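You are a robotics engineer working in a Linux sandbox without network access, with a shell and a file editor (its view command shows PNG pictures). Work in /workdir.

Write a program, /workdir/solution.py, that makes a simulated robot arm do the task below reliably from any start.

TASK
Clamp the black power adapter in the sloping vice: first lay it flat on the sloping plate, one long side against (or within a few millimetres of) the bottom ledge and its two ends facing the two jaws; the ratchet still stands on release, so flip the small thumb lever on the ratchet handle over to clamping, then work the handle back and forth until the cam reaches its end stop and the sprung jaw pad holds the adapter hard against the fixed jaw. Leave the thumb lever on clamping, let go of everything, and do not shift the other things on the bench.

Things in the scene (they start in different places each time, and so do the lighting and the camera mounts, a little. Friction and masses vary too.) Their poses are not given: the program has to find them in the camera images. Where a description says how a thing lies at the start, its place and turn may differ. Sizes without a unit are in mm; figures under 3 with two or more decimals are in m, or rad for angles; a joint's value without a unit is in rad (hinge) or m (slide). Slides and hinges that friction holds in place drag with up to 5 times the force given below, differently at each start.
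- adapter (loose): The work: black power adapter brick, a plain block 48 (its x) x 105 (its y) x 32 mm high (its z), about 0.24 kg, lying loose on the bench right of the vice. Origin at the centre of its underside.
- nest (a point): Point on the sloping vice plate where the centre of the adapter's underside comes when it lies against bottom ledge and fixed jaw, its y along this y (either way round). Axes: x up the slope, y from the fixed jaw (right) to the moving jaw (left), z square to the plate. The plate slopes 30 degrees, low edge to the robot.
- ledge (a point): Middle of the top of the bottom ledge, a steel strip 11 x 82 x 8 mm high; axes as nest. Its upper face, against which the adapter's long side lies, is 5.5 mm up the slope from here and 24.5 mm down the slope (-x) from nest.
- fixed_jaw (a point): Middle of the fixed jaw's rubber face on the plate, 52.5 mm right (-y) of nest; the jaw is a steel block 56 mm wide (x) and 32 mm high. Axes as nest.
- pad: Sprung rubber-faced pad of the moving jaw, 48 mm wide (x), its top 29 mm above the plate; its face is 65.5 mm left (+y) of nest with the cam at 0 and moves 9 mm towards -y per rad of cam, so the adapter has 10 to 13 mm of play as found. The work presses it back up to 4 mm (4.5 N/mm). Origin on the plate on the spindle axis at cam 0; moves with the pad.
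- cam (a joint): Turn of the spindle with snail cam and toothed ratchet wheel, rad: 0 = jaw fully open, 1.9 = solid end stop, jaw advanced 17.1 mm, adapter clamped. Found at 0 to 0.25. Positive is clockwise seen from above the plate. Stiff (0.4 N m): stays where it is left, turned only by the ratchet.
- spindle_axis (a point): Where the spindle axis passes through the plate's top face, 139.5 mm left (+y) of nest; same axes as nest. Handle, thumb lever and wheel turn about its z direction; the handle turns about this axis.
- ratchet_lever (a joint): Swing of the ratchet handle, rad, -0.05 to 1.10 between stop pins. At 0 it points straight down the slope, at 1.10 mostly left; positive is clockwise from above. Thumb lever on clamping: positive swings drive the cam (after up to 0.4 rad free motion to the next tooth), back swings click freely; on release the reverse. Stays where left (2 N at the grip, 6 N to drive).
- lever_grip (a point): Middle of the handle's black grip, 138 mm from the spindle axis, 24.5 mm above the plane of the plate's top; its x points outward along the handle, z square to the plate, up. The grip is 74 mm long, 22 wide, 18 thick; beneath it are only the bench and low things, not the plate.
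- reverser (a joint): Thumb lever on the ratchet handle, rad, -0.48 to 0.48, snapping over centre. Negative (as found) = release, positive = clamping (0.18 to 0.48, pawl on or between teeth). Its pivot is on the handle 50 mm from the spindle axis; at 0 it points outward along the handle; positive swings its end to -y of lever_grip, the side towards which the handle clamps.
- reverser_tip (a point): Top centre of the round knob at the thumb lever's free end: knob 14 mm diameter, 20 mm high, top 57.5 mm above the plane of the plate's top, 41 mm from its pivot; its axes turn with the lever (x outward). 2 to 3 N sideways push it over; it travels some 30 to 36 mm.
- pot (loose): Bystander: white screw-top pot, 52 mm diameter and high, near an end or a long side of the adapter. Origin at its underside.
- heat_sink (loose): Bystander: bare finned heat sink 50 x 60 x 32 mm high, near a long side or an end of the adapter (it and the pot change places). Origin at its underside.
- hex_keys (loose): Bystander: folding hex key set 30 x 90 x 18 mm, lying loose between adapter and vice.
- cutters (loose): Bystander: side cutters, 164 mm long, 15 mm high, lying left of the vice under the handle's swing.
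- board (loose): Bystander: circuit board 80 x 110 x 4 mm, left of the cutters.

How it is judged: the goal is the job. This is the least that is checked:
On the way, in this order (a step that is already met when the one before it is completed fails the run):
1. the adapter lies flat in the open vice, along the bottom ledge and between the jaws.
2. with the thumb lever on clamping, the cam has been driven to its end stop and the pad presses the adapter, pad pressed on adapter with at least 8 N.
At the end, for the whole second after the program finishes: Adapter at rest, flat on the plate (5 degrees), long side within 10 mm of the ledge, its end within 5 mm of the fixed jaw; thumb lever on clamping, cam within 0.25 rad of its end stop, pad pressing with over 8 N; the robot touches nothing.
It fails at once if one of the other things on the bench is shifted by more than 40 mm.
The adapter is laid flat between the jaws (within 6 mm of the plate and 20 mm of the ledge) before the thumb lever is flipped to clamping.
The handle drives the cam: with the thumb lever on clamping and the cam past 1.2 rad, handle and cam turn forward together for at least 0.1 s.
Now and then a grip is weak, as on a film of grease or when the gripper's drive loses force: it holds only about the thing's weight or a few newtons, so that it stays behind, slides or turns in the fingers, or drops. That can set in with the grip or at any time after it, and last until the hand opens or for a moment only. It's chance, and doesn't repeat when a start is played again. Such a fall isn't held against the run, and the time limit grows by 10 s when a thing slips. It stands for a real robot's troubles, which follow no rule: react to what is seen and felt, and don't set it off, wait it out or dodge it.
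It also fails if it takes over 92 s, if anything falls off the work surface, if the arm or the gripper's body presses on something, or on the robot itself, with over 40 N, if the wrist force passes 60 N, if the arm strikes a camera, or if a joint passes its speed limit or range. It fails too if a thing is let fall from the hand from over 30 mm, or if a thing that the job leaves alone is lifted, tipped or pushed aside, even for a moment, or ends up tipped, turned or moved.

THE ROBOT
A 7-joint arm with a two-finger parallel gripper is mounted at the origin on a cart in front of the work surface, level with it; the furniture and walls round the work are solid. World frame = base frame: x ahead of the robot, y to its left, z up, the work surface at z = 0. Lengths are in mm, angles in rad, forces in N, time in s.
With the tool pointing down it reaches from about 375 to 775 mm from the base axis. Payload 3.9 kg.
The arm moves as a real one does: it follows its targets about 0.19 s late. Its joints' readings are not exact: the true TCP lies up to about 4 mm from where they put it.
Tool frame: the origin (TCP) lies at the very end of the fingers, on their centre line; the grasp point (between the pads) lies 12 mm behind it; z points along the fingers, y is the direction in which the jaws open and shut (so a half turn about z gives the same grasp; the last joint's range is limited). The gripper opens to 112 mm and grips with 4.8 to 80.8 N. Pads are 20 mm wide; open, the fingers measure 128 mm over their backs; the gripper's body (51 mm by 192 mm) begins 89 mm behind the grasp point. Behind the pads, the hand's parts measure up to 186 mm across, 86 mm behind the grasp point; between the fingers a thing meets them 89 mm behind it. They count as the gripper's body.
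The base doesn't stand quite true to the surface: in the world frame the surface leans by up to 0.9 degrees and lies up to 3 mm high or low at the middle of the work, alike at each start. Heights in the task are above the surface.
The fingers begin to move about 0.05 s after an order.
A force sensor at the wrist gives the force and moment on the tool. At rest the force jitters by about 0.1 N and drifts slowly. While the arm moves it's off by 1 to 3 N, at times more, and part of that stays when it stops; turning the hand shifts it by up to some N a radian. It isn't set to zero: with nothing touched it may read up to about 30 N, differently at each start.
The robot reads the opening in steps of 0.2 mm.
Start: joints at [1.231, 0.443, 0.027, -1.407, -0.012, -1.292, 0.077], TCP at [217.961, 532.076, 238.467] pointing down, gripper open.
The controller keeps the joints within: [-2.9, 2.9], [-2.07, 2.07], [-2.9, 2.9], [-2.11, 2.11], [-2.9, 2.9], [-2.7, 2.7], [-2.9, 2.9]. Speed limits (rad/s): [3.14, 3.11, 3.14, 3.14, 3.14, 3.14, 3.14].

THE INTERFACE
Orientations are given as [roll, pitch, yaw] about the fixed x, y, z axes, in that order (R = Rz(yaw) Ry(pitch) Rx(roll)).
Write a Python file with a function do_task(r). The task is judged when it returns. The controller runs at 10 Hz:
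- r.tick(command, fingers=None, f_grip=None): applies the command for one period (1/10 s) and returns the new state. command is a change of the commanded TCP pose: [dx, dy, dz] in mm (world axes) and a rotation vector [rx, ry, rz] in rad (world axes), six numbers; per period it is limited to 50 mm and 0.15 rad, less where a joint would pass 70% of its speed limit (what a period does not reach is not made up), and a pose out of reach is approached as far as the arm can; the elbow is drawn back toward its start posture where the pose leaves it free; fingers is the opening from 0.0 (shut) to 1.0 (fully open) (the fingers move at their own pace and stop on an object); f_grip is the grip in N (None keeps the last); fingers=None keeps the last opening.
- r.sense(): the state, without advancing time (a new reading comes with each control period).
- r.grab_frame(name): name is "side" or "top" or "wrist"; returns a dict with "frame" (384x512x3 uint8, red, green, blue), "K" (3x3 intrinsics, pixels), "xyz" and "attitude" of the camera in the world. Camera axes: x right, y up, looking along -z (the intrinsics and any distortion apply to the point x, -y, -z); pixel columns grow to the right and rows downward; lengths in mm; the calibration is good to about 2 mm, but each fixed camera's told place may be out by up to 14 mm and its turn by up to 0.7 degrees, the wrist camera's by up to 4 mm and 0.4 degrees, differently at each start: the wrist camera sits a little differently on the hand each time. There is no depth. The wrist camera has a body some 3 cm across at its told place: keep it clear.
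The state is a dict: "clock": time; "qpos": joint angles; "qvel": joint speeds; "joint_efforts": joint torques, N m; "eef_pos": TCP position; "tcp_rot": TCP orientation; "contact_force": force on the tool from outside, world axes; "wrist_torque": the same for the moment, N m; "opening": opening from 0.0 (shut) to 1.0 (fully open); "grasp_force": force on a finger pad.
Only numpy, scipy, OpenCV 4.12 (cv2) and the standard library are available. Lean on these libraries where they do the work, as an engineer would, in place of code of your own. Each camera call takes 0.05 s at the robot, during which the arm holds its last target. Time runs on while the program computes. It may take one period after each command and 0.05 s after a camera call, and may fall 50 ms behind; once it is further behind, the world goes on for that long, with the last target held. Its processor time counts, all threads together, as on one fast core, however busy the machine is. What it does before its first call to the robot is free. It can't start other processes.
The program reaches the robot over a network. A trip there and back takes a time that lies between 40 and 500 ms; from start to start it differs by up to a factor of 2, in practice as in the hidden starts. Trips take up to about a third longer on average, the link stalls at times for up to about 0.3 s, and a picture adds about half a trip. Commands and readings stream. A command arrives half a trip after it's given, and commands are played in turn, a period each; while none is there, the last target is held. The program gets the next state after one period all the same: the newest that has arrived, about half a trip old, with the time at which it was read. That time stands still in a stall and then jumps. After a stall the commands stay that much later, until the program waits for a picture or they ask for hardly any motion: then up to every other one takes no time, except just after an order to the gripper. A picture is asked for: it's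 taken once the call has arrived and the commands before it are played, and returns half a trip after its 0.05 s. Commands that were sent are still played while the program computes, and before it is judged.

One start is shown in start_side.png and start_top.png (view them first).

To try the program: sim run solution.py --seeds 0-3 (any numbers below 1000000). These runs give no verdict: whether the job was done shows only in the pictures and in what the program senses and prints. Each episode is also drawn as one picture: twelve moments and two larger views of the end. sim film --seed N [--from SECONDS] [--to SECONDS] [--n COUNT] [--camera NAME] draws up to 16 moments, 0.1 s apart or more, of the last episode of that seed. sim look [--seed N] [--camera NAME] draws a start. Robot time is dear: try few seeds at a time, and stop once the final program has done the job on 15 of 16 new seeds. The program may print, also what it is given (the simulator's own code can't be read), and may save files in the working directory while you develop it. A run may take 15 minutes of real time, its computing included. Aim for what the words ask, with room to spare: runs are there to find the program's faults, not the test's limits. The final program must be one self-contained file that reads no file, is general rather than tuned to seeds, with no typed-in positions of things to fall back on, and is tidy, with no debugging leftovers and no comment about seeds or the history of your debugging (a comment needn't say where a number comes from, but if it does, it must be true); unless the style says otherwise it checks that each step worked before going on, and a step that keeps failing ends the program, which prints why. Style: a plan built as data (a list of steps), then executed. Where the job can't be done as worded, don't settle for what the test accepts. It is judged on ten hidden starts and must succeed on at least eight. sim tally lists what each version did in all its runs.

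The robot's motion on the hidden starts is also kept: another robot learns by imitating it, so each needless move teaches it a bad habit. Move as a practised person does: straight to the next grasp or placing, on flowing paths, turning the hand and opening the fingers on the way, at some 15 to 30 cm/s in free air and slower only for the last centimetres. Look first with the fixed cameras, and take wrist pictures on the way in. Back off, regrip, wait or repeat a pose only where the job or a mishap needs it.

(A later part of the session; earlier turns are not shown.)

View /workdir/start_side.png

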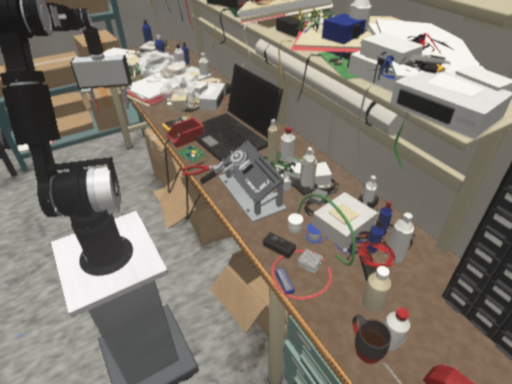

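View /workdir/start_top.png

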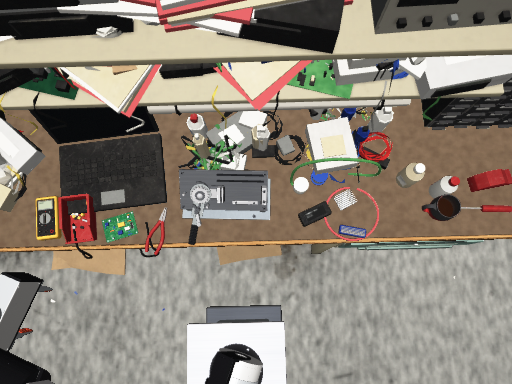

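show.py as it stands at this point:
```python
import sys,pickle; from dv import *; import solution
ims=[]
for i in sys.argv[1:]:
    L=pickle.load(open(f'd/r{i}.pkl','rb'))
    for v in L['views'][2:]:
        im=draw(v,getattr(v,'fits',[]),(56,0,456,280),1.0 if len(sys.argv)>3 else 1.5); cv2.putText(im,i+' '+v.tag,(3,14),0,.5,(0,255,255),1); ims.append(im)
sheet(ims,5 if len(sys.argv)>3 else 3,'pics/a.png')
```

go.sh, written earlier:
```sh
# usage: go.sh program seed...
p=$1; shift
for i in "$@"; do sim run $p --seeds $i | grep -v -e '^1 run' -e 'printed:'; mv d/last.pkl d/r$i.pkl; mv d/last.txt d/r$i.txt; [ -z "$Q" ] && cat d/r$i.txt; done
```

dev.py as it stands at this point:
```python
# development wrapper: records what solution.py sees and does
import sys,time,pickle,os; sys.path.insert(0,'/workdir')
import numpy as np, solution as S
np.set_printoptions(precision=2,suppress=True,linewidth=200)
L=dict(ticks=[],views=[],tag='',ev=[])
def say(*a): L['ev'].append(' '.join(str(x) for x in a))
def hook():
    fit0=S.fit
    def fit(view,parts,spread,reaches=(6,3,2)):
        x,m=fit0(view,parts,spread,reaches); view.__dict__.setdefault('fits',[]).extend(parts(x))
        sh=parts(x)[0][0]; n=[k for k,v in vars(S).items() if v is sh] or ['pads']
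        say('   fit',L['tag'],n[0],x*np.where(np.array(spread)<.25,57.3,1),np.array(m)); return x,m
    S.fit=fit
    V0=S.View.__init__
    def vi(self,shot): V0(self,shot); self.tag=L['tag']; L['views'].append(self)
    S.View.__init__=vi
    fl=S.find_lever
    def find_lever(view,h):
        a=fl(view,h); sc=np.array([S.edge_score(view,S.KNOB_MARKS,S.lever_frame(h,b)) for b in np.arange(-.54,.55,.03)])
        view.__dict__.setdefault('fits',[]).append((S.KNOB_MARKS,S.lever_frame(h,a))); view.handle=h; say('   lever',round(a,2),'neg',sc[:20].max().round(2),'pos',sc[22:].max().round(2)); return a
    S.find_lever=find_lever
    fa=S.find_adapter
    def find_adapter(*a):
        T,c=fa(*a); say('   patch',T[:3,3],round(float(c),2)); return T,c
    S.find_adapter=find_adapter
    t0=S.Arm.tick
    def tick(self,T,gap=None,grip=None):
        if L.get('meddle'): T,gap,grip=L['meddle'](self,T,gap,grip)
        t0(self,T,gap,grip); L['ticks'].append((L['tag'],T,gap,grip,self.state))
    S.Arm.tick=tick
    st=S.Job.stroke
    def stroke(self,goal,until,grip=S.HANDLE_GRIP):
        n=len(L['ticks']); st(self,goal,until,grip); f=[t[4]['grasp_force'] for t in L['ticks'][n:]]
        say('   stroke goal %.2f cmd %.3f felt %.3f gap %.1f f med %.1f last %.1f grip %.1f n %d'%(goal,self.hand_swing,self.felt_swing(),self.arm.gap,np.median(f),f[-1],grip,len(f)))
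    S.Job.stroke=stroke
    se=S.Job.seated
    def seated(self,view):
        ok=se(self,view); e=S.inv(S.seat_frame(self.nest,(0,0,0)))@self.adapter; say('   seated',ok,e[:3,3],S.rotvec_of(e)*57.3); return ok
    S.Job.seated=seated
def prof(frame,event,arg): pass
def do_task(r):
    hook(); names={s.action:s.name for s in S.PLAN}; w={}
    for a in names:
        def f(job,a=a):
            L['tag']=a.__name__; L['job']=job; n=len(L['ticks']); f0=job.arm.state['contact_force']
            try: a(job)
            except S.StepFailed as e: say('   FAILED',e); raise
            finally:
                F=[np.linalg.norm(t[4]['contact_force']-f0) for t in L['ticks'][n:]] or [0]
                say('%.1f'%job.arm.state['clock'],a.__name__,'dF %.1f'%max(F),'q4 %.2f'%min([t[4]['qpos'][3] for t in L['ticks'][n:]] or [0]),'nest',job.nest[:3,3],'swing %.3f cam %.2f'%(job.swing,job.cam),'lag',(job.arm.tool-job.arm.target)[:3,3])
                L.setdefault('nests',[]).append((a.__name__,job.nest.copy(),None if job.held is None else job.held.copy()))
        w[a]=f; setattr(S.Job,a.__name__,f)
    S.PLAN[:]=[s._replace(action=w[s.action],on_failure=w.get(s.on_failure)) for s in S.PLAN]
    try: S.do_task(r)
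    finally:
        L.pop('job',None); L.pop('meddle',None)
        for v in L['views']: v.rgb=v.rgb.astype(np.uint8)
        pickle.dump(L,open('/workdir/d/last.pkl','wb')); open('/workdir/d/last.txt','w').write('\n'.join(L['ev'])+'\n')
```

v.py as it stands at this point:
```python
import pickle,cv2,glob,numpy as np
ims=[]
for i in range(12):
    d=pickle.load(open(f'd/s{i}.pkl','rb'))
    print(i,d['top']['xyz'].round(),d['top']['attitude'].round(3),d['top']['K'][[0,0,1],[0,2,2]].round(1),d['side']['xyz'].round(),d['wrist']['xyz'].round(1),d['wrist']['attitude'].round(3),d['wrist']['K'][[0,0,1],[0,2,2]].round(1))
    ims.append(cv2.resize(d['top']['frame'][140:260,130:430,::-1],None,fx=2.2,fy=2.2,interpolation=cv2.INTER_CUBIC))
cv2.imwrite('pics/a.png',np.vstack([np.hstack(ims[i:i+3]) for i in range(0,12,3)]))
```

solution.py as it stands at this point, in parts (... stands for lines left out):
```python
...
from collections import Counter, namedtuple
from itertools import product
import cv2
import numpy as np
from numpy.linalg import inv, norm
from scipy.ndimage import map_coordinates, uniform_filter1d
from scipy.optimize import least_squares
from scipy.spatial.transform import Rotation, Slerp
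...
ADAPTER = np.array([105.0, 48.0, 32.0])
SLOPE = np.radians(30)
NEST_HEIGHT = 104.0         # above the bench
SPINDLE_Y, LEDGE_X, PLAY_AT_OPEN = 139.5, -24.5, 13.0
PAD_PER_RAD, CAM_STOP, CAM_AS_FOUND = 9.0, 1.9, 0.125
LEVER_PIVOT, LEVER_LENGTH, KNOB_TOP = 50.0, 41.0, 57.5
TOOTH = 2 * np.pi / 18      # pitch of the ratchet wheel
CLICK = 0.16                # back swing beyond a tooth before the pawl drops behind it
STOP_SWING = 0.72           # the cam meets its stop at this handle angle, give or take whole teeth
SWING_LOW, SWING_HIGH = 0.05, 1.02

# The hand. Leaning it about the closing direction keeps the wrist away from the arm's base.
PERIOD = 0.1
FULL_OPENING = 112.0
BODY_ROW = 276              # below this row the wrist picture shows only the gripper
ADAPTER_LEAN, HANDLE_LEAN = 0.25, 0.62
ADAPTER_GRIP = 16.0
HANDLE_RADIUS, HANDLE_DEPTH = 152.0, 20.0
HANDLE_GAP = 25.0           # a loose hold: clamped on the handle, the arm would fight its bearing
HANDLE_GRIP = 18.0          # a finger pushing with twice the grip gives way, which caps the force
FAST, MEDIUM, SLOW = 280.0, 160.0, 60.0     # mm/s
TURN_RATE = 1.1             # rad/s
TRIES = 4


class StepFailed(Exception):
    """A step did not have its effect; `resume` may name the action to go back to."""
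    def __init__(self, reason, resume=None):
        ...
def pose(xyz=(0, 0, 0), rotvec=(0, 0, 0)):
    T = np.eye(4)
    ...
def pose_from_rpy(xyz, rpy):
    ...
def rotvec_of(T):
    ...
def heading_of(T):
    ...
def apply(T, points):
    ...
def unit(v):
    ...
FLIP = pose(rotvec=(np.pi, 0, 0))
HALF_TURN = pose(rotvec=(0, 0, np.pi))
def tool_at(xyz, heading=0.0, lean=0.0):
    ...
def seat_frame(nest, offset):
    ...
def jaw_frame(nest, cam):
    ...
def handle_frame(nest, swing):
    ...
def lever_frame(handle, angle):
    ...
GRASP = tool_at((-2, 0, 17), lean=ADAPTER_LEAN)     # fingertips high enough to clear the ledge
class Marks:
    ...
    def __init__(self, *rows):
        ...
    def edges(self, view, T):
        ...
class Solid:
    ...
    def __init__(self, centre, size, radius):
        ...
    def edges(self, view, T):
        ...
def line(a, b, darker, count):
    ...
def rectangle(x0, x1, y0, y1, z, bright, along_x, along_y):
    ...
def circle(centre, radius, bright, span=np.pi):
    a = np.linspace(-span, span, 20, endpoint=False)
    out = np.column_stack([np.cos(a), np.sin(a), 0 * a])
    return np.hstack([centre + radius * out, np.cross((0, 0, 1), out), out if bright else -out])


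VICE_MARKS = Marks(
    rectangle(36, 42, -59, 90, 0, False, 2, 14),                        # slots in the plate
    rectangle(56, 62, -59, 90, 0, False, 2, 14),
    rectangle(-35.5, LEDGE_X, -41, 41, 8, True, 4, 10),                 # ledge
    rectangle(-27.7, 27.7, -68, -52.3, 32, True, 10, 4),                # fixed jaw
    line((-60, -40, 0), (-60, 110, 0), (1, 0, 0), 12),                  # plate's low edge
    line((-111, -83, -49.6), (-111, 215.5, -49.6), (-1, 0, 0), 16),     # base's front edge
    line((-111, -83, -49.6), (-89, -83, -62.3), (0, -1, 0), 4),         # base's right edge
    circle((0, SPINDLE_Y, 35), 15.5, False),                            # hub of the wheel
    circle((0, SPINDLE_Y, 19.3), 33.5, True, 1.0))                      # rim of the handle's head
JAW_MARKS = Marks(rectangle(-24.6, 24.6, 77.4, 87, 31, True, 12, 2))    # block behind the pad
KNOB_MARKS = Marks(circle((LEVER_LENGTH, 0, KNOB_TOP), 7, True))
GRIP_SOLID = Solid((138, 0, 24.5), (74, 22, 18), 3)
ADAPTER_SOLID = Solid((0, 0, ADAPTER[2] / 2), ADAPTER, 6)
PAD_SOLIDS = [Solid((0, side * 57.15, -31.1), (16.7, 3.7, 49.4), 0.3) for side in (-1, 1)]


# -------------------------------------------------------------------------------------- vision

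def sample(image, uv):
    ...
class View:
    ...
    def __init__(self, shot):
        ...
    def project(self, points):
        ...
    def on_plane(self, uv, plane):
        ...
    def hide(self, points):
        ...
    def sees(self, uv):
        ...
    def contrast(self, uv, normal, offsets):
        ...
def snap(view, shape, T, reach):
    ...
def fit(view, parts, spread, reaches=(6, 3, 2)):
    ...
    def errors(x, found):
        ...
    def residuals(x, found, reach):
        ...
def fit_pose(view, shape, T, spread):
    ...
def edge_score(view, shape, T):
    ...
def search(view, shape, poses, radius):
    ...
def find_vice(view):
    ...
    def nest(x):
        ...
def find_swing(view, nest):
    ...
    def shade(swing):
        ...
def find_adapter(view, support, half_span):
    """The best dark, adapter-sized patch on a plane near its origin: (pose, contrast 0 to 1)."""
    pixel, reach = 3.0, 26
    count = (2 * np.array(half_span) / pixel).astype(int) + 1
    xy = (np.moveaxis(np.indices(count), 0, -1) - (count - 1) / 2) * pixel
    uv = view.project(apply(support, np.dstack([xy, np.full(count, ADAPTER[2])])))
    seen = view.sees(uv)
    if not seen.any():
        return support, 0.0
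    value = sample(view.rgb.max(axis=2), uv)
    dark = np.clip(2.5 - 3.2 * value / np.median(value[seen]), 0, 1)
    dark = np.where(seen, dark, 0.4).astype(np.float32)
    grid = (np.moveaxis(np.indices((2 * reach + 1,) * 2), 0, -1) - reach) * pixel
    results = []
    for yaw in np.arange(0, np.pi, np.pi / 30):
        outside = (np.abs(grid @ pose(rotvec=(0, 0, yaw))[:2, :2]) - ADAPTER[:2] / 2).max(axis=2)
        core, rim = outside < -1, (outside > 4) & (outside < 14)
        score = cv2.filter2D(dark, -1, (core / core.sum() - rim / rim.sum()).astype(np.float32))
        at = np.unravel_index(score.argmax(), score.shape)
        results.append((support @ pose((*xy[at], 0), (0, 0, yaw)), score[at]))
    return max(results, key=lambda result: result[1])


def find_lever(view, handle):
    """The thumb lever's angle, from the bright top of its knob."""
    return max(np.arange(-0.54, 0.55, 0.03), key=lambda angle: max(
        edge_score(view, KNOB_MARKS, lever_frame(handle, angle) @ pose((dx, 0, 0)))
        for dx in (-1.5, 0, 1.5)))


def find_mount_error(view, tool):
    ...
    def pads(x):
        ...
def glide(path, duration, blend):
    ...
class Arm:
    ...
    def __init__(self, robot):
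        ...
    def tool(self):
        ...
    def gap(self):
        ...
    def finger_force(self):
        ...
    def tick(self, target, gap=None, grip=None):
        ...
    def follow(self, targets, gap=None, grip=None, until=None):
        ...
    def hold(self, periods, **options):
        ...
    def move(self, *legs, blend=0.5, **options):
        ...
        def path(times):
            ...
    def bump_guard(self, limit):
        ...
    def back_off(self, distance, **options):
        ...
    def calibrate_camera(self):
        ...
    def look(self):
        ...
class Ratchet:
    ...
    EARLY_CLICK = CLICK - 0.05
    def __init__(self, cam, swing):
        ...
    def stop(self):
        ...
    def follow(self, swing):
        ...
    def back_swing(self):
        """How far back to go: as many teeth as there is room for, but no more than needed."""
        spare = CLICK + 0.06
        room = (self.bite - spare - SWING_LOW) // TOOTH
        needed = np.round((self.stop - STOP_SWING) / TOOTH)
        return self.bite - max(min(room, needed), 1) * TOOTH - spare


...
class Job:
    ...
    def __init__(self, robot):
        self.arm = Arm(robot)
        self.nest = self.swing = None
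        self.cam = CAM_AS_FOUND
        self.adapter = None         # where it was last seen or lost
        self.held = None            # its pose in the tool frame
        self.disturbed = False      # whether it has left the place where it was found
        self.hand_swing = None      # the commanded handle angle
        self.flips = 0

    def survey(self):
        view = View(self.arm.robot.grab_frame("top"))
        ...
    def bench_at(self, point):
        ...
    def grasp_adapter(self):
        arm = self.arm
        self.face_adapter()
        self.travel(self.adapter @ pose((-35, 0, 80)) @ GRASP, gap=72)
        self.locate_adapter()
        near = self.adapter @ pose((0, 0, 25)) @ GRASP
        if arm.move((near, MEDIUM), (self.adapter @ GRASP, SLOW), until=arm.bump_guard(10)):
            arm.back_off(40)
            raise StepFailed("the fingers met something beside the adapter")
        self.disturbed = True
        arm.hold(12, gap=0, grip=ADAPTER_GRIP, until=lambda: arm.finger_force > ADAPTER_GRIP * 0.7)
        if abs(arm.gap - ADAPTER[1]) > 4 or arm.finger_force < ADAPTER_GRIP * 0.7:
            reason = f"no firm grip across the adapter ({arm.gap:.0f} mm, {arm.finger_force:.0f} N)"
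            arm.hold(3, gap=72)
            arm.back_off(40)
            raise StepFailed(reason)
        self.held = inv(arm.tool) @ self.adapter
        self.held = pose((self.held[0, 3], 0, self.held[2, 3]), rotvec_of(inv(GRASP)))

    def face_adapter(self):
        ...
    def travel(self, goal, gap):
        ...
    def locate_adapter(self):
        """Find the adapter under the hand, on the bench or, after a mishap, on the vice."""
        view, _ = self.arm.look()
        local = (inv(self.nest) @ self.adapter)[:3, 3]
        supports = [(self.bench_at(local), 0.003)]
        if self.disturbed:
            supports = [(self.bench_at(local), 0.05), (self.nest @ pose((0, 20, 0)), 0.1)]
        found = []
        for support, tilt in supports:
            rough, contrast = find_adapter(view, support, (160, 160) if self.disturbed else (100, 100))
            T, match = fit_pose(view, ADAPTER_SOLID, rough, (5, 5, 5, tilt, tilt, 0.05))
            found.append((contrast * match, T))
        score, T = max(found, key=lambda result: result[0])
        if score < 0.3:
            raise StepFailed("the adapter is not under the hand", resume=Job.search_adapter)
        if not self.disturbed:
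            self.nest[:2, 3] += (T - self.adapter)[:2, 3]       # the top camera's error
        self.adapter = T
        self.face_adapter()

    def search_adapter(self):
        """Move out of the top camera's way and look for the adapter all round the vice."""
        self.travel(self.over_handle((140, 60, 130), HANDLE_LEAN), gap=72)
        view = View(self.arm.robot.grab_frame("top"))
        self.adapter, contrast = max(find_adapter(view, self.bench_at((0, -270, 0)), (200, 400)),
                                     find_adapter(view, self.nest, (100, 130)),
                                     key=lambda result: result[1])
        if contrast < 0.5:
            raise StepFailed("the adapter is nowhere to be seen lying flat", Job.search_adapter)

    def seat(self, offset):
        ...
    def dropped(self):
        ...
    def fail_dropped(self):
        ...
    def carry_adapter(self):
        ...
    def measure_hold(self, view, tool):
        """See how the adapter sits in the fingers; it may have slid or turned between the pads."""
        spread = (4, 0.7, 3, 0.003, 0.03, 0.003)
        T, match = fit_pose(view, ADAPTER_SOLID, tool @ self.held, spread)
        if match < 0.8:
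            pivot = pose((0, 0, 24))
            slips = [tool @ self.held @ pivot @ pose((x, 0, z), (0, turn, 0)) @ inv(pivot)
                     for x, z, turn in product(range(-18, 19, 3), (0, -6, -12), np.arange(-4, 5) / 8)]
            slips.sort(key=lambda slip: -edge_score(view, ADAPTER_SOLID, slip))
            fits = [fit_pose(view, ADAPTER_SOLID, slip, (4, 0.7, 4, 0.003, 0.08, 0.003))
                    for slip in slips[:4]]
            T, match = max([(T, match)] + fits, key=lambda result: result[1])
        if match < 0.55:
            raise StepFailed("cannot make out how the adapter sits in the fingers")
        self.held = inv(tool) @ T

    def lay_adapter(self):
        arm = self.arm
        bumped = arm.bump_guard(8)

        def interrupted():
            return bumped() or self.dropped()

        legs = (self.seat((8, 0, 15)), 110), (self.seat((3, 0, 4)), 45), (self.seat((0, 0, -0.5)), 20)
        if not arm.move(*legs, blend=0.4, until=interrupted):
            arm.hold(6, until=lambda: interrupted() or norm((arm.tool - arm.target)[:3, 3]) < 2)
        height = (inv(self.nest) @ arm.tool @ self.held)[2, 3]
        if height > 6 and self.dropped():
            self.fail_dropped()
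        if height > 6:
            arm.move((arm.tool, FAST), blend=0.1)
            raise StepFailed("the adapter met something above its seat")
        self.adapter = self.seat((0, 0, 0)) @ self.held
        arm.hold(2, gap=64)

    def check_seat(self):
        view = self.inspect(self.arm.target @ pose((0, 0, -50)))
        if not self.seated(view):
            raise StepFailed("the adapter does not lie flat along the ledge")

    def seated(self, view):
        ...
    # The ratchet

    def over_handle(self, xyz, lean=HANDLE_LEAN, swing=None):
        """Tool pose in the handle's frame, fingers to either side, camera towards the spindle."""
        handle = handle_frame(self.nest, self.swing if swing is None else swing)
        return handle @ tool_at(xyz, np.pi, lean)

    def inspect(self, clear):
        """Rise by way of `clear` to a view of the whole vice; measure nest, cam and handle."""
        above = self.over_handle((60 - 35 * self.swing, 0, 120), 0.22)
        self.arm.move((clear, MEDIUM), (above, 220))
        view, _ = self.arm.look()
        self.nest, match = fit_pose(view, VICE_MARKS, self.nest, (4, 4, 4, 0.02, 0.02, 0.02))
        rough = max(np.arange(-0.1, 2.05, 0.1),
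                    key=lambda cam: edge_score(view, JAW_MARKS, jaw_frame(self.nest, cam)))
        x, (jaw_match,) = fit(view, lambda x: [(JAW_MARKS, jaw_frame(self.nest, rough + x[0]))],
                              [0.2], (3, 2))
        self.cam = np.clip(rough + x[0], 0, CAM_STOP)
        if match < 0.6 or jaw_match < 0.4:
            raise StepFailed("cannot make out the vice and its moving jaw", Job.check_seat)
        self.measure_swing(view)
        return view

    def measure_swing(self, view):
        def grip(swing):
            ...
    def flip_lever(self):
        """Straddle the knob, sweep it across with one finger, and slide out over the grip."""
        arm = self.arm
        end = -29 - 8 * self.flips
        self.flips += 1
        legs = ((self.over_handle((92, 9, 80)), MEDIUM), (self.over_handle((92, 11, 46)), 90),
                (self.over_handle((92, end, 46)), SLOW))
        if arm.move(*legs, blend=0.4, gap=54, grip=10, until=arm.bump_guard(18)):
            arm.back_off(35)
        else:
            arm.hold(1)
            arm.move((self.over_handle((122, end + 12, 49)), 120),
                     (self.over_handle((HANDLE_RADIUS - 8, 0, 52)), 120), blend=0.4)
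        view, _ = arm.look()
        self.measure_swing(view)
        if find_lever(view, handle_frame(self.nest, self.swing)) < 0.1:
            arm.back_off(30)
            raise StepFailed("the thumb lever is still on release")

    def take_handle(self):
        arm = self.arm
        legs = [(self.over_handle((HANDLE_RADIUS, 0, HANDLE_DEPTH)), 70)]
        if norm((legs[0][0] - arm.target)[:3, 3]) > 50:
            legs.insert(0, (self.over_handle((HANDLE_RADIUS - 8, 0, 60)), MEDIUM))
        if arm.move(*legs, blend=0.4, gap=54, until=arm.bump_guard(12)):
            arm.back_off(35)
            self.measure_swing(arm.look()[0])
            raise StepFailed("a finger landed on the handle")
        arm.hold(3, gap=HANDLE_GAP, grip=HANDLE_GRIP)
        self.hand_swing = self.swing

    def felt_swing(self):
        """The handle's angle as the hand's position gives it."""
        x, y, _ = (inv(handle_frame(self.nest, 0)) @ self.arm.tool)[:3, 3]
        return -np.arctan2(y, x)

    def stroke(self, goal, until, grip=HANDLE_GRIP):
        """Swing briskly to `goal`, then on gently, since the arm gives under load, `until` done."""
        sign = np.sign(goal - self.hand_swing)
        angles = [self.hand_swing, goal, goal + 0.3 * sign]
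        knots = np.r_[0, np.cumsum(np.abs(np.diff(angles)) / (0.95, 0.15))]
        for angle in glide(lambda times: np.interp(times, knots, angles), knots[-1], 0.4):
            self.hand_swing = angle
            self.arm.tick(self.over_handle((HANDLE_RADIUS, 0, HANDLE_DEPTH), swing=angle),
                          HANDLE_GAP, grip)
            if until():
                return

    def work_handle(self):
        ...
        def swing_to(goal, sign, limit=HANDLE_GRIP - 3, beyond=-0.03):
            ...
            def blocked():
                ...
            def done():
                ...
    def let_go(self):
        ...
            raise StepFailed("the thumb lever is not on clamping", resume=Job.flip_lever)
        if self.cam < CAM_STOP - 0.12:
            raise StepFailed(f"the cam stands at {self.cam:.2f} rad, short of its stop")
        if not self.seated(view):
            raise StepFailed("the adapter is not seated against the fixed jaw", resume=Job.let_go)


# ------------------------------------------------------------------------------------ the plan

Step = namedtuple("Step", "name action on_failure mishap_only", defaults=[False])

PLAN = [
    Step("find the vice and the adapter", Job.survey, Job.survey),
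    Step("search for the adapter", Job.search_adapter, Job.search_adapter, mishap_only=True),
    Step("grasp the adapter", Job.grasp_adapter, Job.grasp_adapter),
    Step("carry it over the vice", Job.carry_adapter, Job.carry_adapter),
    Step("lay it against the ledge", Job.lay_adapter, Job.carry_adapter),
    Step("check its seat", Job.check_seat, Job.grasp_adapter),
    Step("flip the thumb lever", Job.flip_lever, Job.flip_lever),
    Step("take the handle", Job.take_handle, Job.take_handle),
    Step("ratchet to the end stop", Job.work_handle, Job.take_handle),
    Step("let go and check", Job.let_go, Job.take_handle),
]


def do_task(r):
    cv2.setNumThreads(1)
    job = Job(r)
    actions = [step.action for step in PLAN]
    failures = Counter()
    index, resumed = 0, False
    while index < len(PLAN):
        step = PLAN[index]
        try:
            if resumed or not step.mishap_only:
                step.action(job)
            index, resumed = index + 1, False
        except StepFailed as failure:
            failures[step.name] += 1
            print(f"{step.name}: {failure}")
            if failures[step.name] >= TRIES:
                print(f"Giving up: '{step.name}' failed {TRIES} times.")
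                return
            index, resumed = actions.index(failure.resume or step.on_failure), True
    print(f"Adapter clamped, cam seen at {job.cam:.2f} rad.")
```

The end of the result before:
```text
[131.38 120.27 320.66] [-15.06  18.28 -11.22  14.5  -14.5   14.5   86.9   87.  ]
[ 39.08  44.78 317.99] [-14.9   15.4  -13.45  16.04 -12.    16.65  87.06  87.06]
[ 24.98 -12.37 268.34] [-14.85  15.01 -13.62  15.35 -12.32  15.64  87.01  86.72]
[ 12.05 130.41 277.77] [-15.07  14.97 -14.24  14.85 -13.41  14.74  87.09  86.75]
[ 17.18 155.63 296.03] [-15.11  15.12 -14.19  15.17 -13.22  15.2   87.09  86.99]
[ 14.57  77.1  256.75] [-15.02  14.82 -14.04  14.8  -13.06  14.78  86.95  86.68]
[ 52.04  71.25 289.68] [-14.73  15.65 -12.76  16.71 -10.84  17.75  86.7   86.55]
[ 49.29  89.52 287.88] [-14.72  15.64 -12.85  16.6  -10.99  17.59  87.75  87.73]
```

```bash
cd /workdir; cat > ed.py <<'E'
def edit(pairs,fn='solution.py'):
    s=open(fn).read()
    for a,b in pairs:
        if isinstance(a,tuple):
            i=s.index(a[0]);j=s.index(a[1],i);s=s[:i]+b+s[j:]
        else:
            assert s.count(a)==1,(s.count(a),a);s=s.replace(a,b)
    open(fn,'w').write(s)
E
python3 - <<'E'
from ed import edit
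edit([
("CLICK = 0.16    ","CLICK = 0.11    "),
("STOP_SWING = 0.72 ","STOP_SWING = 0.685"),
("SWING_LOW, SWING_HIGH = 0.05, 1.02","SWING_LOW, SWING_HIGH = 0.04, 0.99"),
("FAST, MEDIUM","HANDLE_FLEX = 0.005         # rad by which the hand runs ahead of the handle per N of finger force\nFAST, MEDIUM"),
(("JAW_MARKS =","KNOB_MARKS"),'''JAW_MARKS = Marks(*[line((side * 17, 87.7, 31), (side * 25, 87.7, 31), (0, 1, 0), 6)    # jaw's back
                    + line((side * 24.7, 78, 31), (side * 24.7, 87.7, 31), (side, 0, 0), 3)
                    + line((side * 15, 92, 14), (side * 15, 105, 14), (side, 0, 0), 3)  # its slide
                    for side in (-1, 1)])
'''),
("ADAPTER[2] / 2), ADAPTER, 6)","ADAPTER[2] / 2), ADAPTER - 0.4, 6)  # blur eats into a dark outline"),
("2.5 - 3.2 * value","2.8 - 3.2 * value"),
("spare = CLICK + 0.06","spare = CLICK + 0.08"),
("        self.flips = 0\n","        self.flips = 0\n        self.efforts = []           # finger forces felt while swinging the handle\n        self.stop_felt = False\n"),
("""        self.travel(self.adapter @ pose((-35, 0, 80)) @ GRASP, gap=72)
""","""        above = self.adapter @ pose((-35, 0, 80)) @ GRASP
        if (inv(self.nest) @ above)[1, 3] > -190:
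            above[2, 3] = max(above[2, 3], self.nest[2, 3] + 70)    # fallen close to the vice
        self.travel(above, gap=72)
"""),
("""        self.held = inv(arm.tool) @ self.adapter
        self.held = pose((self.held[0, 3], 0, self.held[2, 3]), rotvec_of(inv(GRASP)))
""","""        x, _, z = (inv(arm.tool) @ self.adapter)[:3, 3]
        self.held = pose((x, 0, z), rotvec_of(inv(GRASP)))     # the pads centre and square it
"""),
(("        spread = (4, 0.7, 3,","        if match < 0.55:"),'''        def refine(T, turn):
            return fit_pose(view, ADAPTER_SOLID, T, (4, 0.7, 4, 0.003, turn, 0.003))

        expected = tool @ self.held
        T, match = refine(expected, 0.06)
        if match < 0.8:
            pivot = pose((0, 0, 24))
            slips = [expected @ pivot @ pose((x, 0, z), (0, turn, 0)) @ inv(pivot)
                     for x, z, turn in product(range(-18, 19, 3), (0, -6, -12), np.arange(-4, 5) / 8)]
            slips.sort(key=lambda slip: -edge_score(view, ADAPTER_SOLID, slip))
            T, match = max([(T, match)] + [refine(slip, 0.08) for slip in slips[:4]],
                           key=lambda result: result[1])
        if norm(rotvec_of(inv(expected) @ T)) < 0.08:       # no more than the fit's own scatter
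            T[:3, :3] = expected[:3, :3]
            T, match = refine(T, 0.003)
'''),
("arm.hold(2, gap=64)","arm.hold(2, gap=70)"),
("""        view = self.inspect(self.arm.target @ pose((0, 0, -50)))
        if not self.seated(view):
""","""        view = self.inspect()
        if not self.seated(view):
"""),
(("    def inspect(self","        view, _ = self.arm.look()\n        self.nest, match"),'''    def inspect(self):
        """Rise to a view of the whole vice, and measure nest, cam and handle."""
        legs = [(self.over_handle((60 - 35 * self.swing, 0, 120), 0.22), 220)]
        if (inv(self.nest) @ self.arm.target)[2, 3] < 60:
            legs.insert(0, (self.arm.target @ pose((0, 0, -55)), MEDIUM))
        self.arm.move(*legs)
'''),
("""            raise StepFailed("cannot make out the vice and its moving jaw", Job.check_seat)""","""            raise StepFailed("cannot make out the vice and its moving jaw", resume=AGAIN)"""),
("TRIES = 4\n","TRIES = 4\nAGAIN = object()            # as a place to resume: the step that has just failed\n"),
("lying flat\", Job.search_adapter)","lying flat\")"),
(("        end = -29","        view, _ = arm.look()\n        self.measure_swing"),'''        end = -38 - 6 * self.flips
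        self.flips += 1
        legs = ((self.over_handle((92, 0, 80)), MEDIUM), (self.over_handle((92, 2, 46)), 90),
                (self.over_handle((92, end, 46)), SLOW))
        if arm.move(*legs, blend=0.4, gap=72, grip=10, until=arm.bump_guard(18)):
            arm.back_off(35)
        else:
            arm.hold(1)
            arm.move((self.over_handle((122, end + 14, 49)), 120),
                     (self.over_handle((HANDLE_RADIUS - 8, 0, 52)), 120), blend=0.4)
'''),
("        arm.hold(3, gap=HANDLE_GAP, grip=HANDLE_GRIP)\n","""        if not arm.hold(10, gap=HANDLE_GAP, grip=HANDLE_GRIP, until=lambda: arm.gap < HANDLE_GAP + 4):
            arm.back_off(45, gap=54)
            raise StepFailed("the fingers do not close round the handle")
"""),
(("    def felt_swing","    def stroke"),'''    def felt_swing(self, direction):
        """The handle's angle, from the position of a hand that pushes it in a direction."""
        x, y, _ = (inv(handle_frame(self.nest, 0)) @ self.arm.tool)[:3, 3]
        lead = (self.arm.gap / 2 - 11) / HANDLE_RADIUS + HANDLE_FLEX * self.arm.finger_force
        return -np.arctan2(y, x) - direction * lead

'''),
(("    def stroke","# ------------------------------------------------------------------------------------ the plan"),'''    def stroke(self, ratchet, goal, direction, limit=HANDLE_GRIP - 3, beyond=-0.03):
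        """Swing briskly to `goal`, then gently on until the handle itself is `beyond` it.

        The arm gives under load, so only the felt angle tells how far the handle has come.
        Returns True if the handle stayed behind: the finger force passed `limit`, or the
        fingers were pushed apart.
        """
        arm = self.arm
        angles = [self.hand_swing, goal, goal + 0.35 * direction]
        knots = np.r_[0, np.cumsum(np.abs(np.diff(angles)) / (0.95, 0.15))]
        for angle in glide(lambda times: np.interp(times, knots, angles), knots[-1], 0.4):
            self.hand_swing = angle
            arm.tick(self.over_handle((HANDLE_RADIUS, 0, HANDLE_DEPTH), swing=angle),
                     HANDLE_GAP, limit + 3)
            self.swing = self.felt_swing(direction)
            self.efforts.append(arm.finger_force)
            ratchet.follow(self.swing)
            if arm.finger_force > limit or arm.gap > HANDLE_GAP + 5:
                self.stop_felt = direction > 0 and arm.finger_force > limit
                return True
            if direction * (self.swing - goal) > beyond:
                return False
        return True

    def work_handle(self):
        """Swing the handle back and forth until it will go no further."""
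        ratchet = Ratchet(self.cam, self.swing)
        self.stop_felt = False
        forward = ratchet.bite < SWING_HIGH - 0.12
        for _ in range(16):
            if not forward:
                blocked = self.stroke(ratchet, ratchet.back_swing(), -1)
            elif ratchet.stop > SWING_HIGH - 0.1:
                blocked = self.stroke(ratchet, SWING_HIGH, 1)
            else:
                usual = np.percentile(self.efforts, 90) if self.efforts else HANDLE_GRIP / 2
                blocked = self.stroke(ratchet, ratchet.stop - 0.02, 1, min(usual + 4, HANDLE_GRIP), 0.12)
                if not blocked:
                    ratchet.to_go += TOOTH      # the count was a tooth ahead: carry on forward
                    continue
            if blocked:
                return
            forward = not forward

    def let_go(self):
        """Open, and take the hand back to where the handle is, so that it stops pushing."""
        self.arm.move((self.over_handle((HANDLE_RADIUS, 0, HANDLE_DEPTH + 3)), SLOW), blend=0.2, gap=54)

    def check_clamp(self):
        view = self.inspect()
        if find_lever(view, handle_frame(self.nest, self.swing)) < 0.1:
            raise StepFailed("the thumb lever is not on clamping", resume=Job.flip_lever)
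        if self.cam < CAM_STOP - 0.15 or not self.stop_felt:
            raise StepFailed(f"the end stop was not reached (cam at {self.cam:.2f} rad)")
        self.adapter = seat_frame(self.nest, (0, 0, 0))
        if not self.seated(view):
            raise StepFailed("the adapter is not seated against the fixed jaw", resume=AGAIN)


'''),
(("Step = namedtuple","def do_task"),'''Step = namedtuple("Step", "name action on_failure mishap_only", defaults=[AGAIN, False])

PLAN = [
    Step("find the vice and the adapter", Job.survey),
    Step("search for the adapter", Job.search_adapter, mishap_only=True),
    Step("grasp the adapter", Job.grasp_adapter),
    Step("carry it over the vice", Job.carry_adapter),
    Step("lay it against the ledge", Job.lay_adapter, on_failure=Job.carry_adapter),
    Step("check its seat", Job.check_seat, on_failure=Job.grasp_adapter),
    Step("flip the thumb lever", Job.flip_lever),
    Step("take the handle", Job.take_handle),
    Step("work the handle", Job.work_handle),
    Step("let go", Job.let_go),
    Step("check the clamping", Job.check_clamp, on_failure=Job.take_handle),
]


'''),
("            index, resumed = actions.index(failure.resume or step.on_failure), True\n","            resume = failure.resume or step.on_failure\n            index, resumed = index if resume is AGAIN else actions.index(resume), True\n"),
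])
edit([(("    def stroke(self","    S.Job.stroke"),'''    def stroke(self,ra,goal,d,*k):
        n=len(L['ticks']); b=st(self,ra,goal,d,*k); f=[t[4]['grasp_force'] for t in L['ticks'][n:]]
        say('   stroke goal %.2f cmd %.3f felt %.3f gap %.1f f med %.1f last %.1f n %d to_go %.2f stop %.2f'%(goal,self.hand_swing,self.swing,self.arm.gap,np.median(f),f[-1],len(f),ra.to_go,ra.stop),b); return b
'''),("w.get(s.on_failure)","w.get(s.on_failure,s.on_failure)")],'dev.py')
E
cat > t5.py <<'E'
import pickle; from solution import *
for i in range(12):
    v=View(pickle.load(open(f'd/s{i}.pkl','rb'))['top']);N,m=find_vice(v);b=pose((*apply(N,(0,-370,0))[:2],0));A,c=find_adapter(v,b,(200,300))
    v.hide(apply(A,ADAPTER_SOLID.points*1.3));print(i,round(m,2),A[:2,3].round(),round(c,2),round(find_adapter(v,b,(200,300))[1],2))
E
python3 t5.py; bash go.sh dev.py 2 8; python3 show.py 2 8
```

View /workdir/pics/a.png

```text
0 0.97 [ 506. -404.] 0.98 0.57
1 0.94 [ 460. -502.] 0.74 0.63
2 0.99 [ 497. -478.] 0.97 0.65
3 0.99 [ 503. -426.] 0.97 0.64
4 0.96 [ 490. -475.] 0.97 0.68
5 0.96 [ 553. -404.] 0.94 0.68
6 0.98 [ 501. -494.] 0.97 0.7
7 0.95 [ 511. -440.] 0.96 0.6
8 0.95 [ 475. -517.] 0.96 0.66
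9 0.95 [ 507. -409.] 0.97 0.64
10 0.98 [ 466. -448.] 0.96 0.67
11 0.96 [ 463. -358.] 0.97 0.65
seed 2: ran (38.82 s, 0.19 s of it while the program computed)
  peaks (forces smoothed over 0.04 s; joint_speed as a share of its limit): {'wrist_N': 28.2, 'joint_speed': 0.44}
    Adapter clamped, cam seen at 1.83 rad.
seed 2 drawn, picture: /workdir/pics/film_18_2.png
   fit survey VICE_MARKS [ 0.24 -0.37 -0.22] [0.99]
   patch [ 497.31 -478.09    0.  ] 0.97
   fit survey pads [-2.81 -1.67 -1.17  0.06 -0.01 -0.42] [0.97 0.97]
0.0 survey dF 0.0 q4 0.00 nest [517.19 -83.05 104.  ] swing 0.650 cam 0.12 lag [0. 0. 0.]
   patch [ 494.31 -481.09    0.  ] 0.91
   fit grasp_adapter ADAPTER_SOLID [3.64 0.66 0.62 0.   0.05 1.42] [0.99]
6.9 grasp_adapter dF 19.5 q4 -1.83 nest [510.53 -85.56 104.  ] swing 0.650 cam 0.12 lag [-0.32  0.37 -1.07]
   fit carry_adapter ADAPTER_SOLID [ 0.12 -0.06 -0.03  0.02 -1.55  0.05] [1.]
   fit carry_adapter ADAPTER_SOLID [-0.44 -0.06  0.52  0.04 -0.04  0.14] [1.]
   fit carry_adapter VICE_MARKS [-0.31  0.44  1.85  0.78 -1.39  0.81] [0.99]
10.2 carry_adapter dF 24.0 q4 -2.09 nest [506.31 -84.17 105.44] swing 0.650 cam 0.12 lag [ 0.46 -0.73  2.84]
11.9 lay_adapter dF 10.8 q4 -2.11 nest [506.31 -84.17 105.44] swing 0.650 cam 0.12 lag [0.34 0.05 1.13]
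   fit check_seat VICE_MARKS [ 1.01  2.48  1.22 -0.5  -0.1   0.28] [0.9]
   fit check_seat JAW_MARKS [4.73] [1.]
   fit check_seat GRIP_SOLID [1.53] [0.63]
   fit check_seat ADAPTER_SOLID [-1.   -0.5   0.23 -0.68 -0.57  0.15] [0.86]
   seated True [-4.46 -1.49 -0.95] [-0.78 -0.07 -0.13]
13.8 check_seat dF 1.6 q4 -2.11 nest [506.9  -81.75 107.02] swing 0.637 cam 0.18 lag [-2.47 -3.06 -1.69]
   fit flip_lever GRIP_SOLID [0.64] [0.51]
   lever 0.18 neg 0.37 pos 1.0
17.0 flip_lever dF 6.4 q4 -2.08 nest [506.9  -81.75 107.02] swing 0.648 cam 0.18 lag [1.04 0.38 1.08]
18.3 take_handle dF 1.1 q4 -2.03 nest [506.9  -81.75 107.02] swing 0.648 cam 0.18 lag [-0.21  0.21  0.7 ]
   stroke goal 0.99 cmd 1.056 felt 0.966 gap 25.1 f med 3.2 last 3.2 n 10 to_go 1.46 stop 2.43 False
   stroke goal 0.08 cmd -0.022 felt 0.099 gap 25.1 f med 2.9 last 3.1 n 19 to_go 1.37 stop 1.73 False
   stroke goal 0.99 cmd 1.085 felt 0.972 gap 25.1 f med 3.2 last 4.5 n 19 to_go 0.76 stop 1.73 False
   stroke goal 0.08 cmd -0.013 felt 0.105 gap 25.1 f med 2.9 last 3.1 n 19 to_go 0.64 stop 1.03 False
   stroke goal 0.99 cmd 1.087 felt 0.970 gap 25.1 f med 4.3 last 4.7 n 19 to_go 0.06 stop 1.03 False
   stroke goal 0.43 cmd 0.339 felt 0.459 gap 25.1 f med 2.9 last 2.9 n 15 to_go -0.06 stop 0.68 False
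   stroke goal 0.66 cmd 0.914 felt 0.799 gap 25.1 f med 3.1 last 4.8 n 22 to_go -0.11 stop 0.68 False
   stroke goal 0.99 cmd 1.098 felt 0.975 gap 25.1 f med 4.9 last 5.0 n 10 to_go 0.06 stop 1.03 False
   stroke goal 0.44 cmd 0.330 felt 0.440 gap 25.1 f med 2.8 last 2.8 n 16 to_go -0.07 stop 0.68 False
   stroke goal 0.66 cmd 0.867 felt 0.685 gap 25.1 f med 3.0 last 9.6 n 19 to_go -0.35 stop 0.34 True
35.1 work_handle dF 22.5 q4 -2.05 nest [506.9  -81.75 107.02] swing 0.685 cam 0.18 lag [-12.62 -11.25  -8.53]
35.8 let_go dF 22.8 q4 -2.03 nest [506.9  -81.75 107.02] swing 0.685 cam 0.18 lag [11.89  9.9   1.64]
   fit check_clamp VICE_MARKS [ 0.45 -0.45  0.48 -0.01 -0.11 -0.07] [0.9]
   fit check_clamp JAW_MARKS [1.94] [1.]
   fit check_clamp GRIP_SOLID [0.42] [0.75]
   lever 0.45 neg 0.38 pos 1.0
   fit check_clamp ADAPTER_SOLID [-1.61 -1.64 -0.76 -1.38 -0.37 -0.13] [0.89]
   seated True [-1.61 -1.64 -0.76] [-1.38 -0.37 -0.13]
37.4 check_clamp dF 2.2 q4 -2.04 nest [506.96 -82.21 107.67] swing 0.692 cam 1.83 lag [0.13 2.96 0.7 ]
seed 8: ran (34.59 s, 0.32 s of it while the program computed)
  peaks (forces smoothed over 0.04 s; joint_speed as a share of its limit): {'wrist_N': 23.89, 'joint_speed': 0.41}
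    Adapter clamped, cam seen at 1.84 rad.
seed 8 drawn, picture: /workdir/pics/film_19_8.png
   fit survey VICE_MARKS [-1.51  1.19  0.1 ] [0.95]
   patch [ 475.08 -516.75    0.  ] 0.96
   fit survey pads [-0.85 -0.4   0.73  0.04 -0.03 -0.44] [1.   0.97]
0.0 survey dF 0.0 q4 0.00 nest [ 544.96 -101.75  104.  ] swing 0.540 cam 0.12 lag [0. 0. 0.]
   patch [ 484.08 -510.75    0.  ] 0.9
   fit grasp_adapter ADAPTER_SOLID [ 5.24 -0.63  0.48  0.08  0.06  0.98] [1.]
7.2 grasp_adapter dF 14.1 q4 -1.85 nest [549.73 -92.58 104.  ] swing 0.540 cam 0.12 lag [-0.32  0.46 -1.04]
   fit carry_adapter ADAPTER_SOLID [ 0.48 -0.02 -0.14  0.06 -1.74  0.08] [0.94]
   fit carry_adapter ADAPTER_SOLID [-0.44 -0.01  0.73  0.07 -0.02  0.09] [0.92]
   fit carry_adapter VICE_MARKS [ 0.03  0.4   3.56  0.85 -1.55  0.73] [0.96]
10.2 carry_adapter dF 16.2 q4 -1.97 nest [544.76 -90.92 107.1 ] swing 0.540 cam 0.12 lag [ 0.09 -1.44  1.13]
12.1 lay_adapter dF 1.1 q4 -2.04 nest [544.76 -90.92 107.1 ] swing 0.540 cam 0.12 lag [0.34 0.58 0.76]
   fit check_seat VICE_MARKS [ 1.07  2.79  0.32 -0.78  0.02  0.38] [0.91]
   fit check_seat JAW_MARKS [5.9] [0.92]
   fit check_seat GRIP_SOLID [1.3] [0.75]
   fit check_seat ADAPTER_SOLID [-1.79 -0.53 -0.86 -1.13 -0.86  0.27] [0.82]
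   seated True [-4.96 -1.56 -1.12] [-1.1  -0.08 -0.1 ]
14.2 check_seat dF 3.3 q4 -2.10 nest [545.45 -88.12 107.95] swing 0.533 cam 0.20 lag [ 0.38 -0.95  1.23]
   fit flip_lever GRIP_SOLID [0.65] [0.5]
   lever 0.3 neg 0.5 pos 1.0
17.4 flip_lever dF 2.5 q4 -2.11 nest [545.45 -88.12 107.95] swing 0.544 cam 0.20 lag [1.05 2.99 1.23]
18.8 take_handle dF 1.3 q4 -2.02 nest [545.45 -88.12 107.95] swing 0.544 cam 0.20 lag [-1.06  0.07  0.35]
   stroke goal 0.99 cmd 1.070 felt 0.974 gap 25.1 f med 3.0 last 4.3 n 12 to_go 1.46 stop 2.43 False
   stroke goal 0.09 cmd -0.014 felt 0.114 gap 25.1 f med 2.8 last 3.1 n 19 to_go 1.35 stop 1.73 False
   stroke goal 0.99 cmd 1.087 felt 0.967 gap 25.1 f med 3.1 last 4.5 n 19 to_go 0.76 stop 1.73 False
   stroke goal 0.08 cmd -0.017 felt 0.108 gap 25.1 f med 2.8 last 3.1 n 19 to_go 0.64 stop 1.03 False
   stroke goal 0.99 cmd 1.101 felt 0.977 gap 25.1 f med 3.6 last 5.0 n 20 to_go 0.06 stop 1.03 False
   stroke goal 0.44 cmd 0.348 felt 0.462 gap 25.1 f med 2.7 last 2.7 n 15 to_go -0.07 stop 0.69 False
   stroke goal 0.67 cmd 0.840 felt 0.683 gap 25.1 f med 2.8 last 8.9 n 17 to_go -0.07 stop 0.69 True
30.9 work_handle dF 17.8 q4 -2.04 nest [545.45 -88.12 107.95] swing 0.683 cam 0.20 lag [ -8.97 -10.83  -6.75]
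31.6 let_go dF 19.1 q4 -2.02 nest [545.45 -88.12 107.95] swing 0.683 cam 0.20 lag [7.72 8.9  1.55]
   fit check_clamp VICE_MARKS [ 0.32 -0.31  0.2   0.03 -0.1  -0.09] [0.9]
   fit check_clamp JAW_MARKS [7.94] [0.88]
   fit check_clamp GRIP_SOLID [-0.75] [0.76]
   lever 0.42 neg 0.38 pos 1.0
   fit check_clamp ADAPTER_SOLID [-1.52 -1.57 -1.35 -0.98 -0.25 -0.14] [0.9]
   seated True [-1.52 -1.57 -1.35] [-0.98 -0.25 -0.14]
33.1 check_clamp dF 2.7 q4 -2.05 nest [545.62 -88.42 108.29] swing 0.690 cam 1.84 lag [0.28 2.58 1.41]
```

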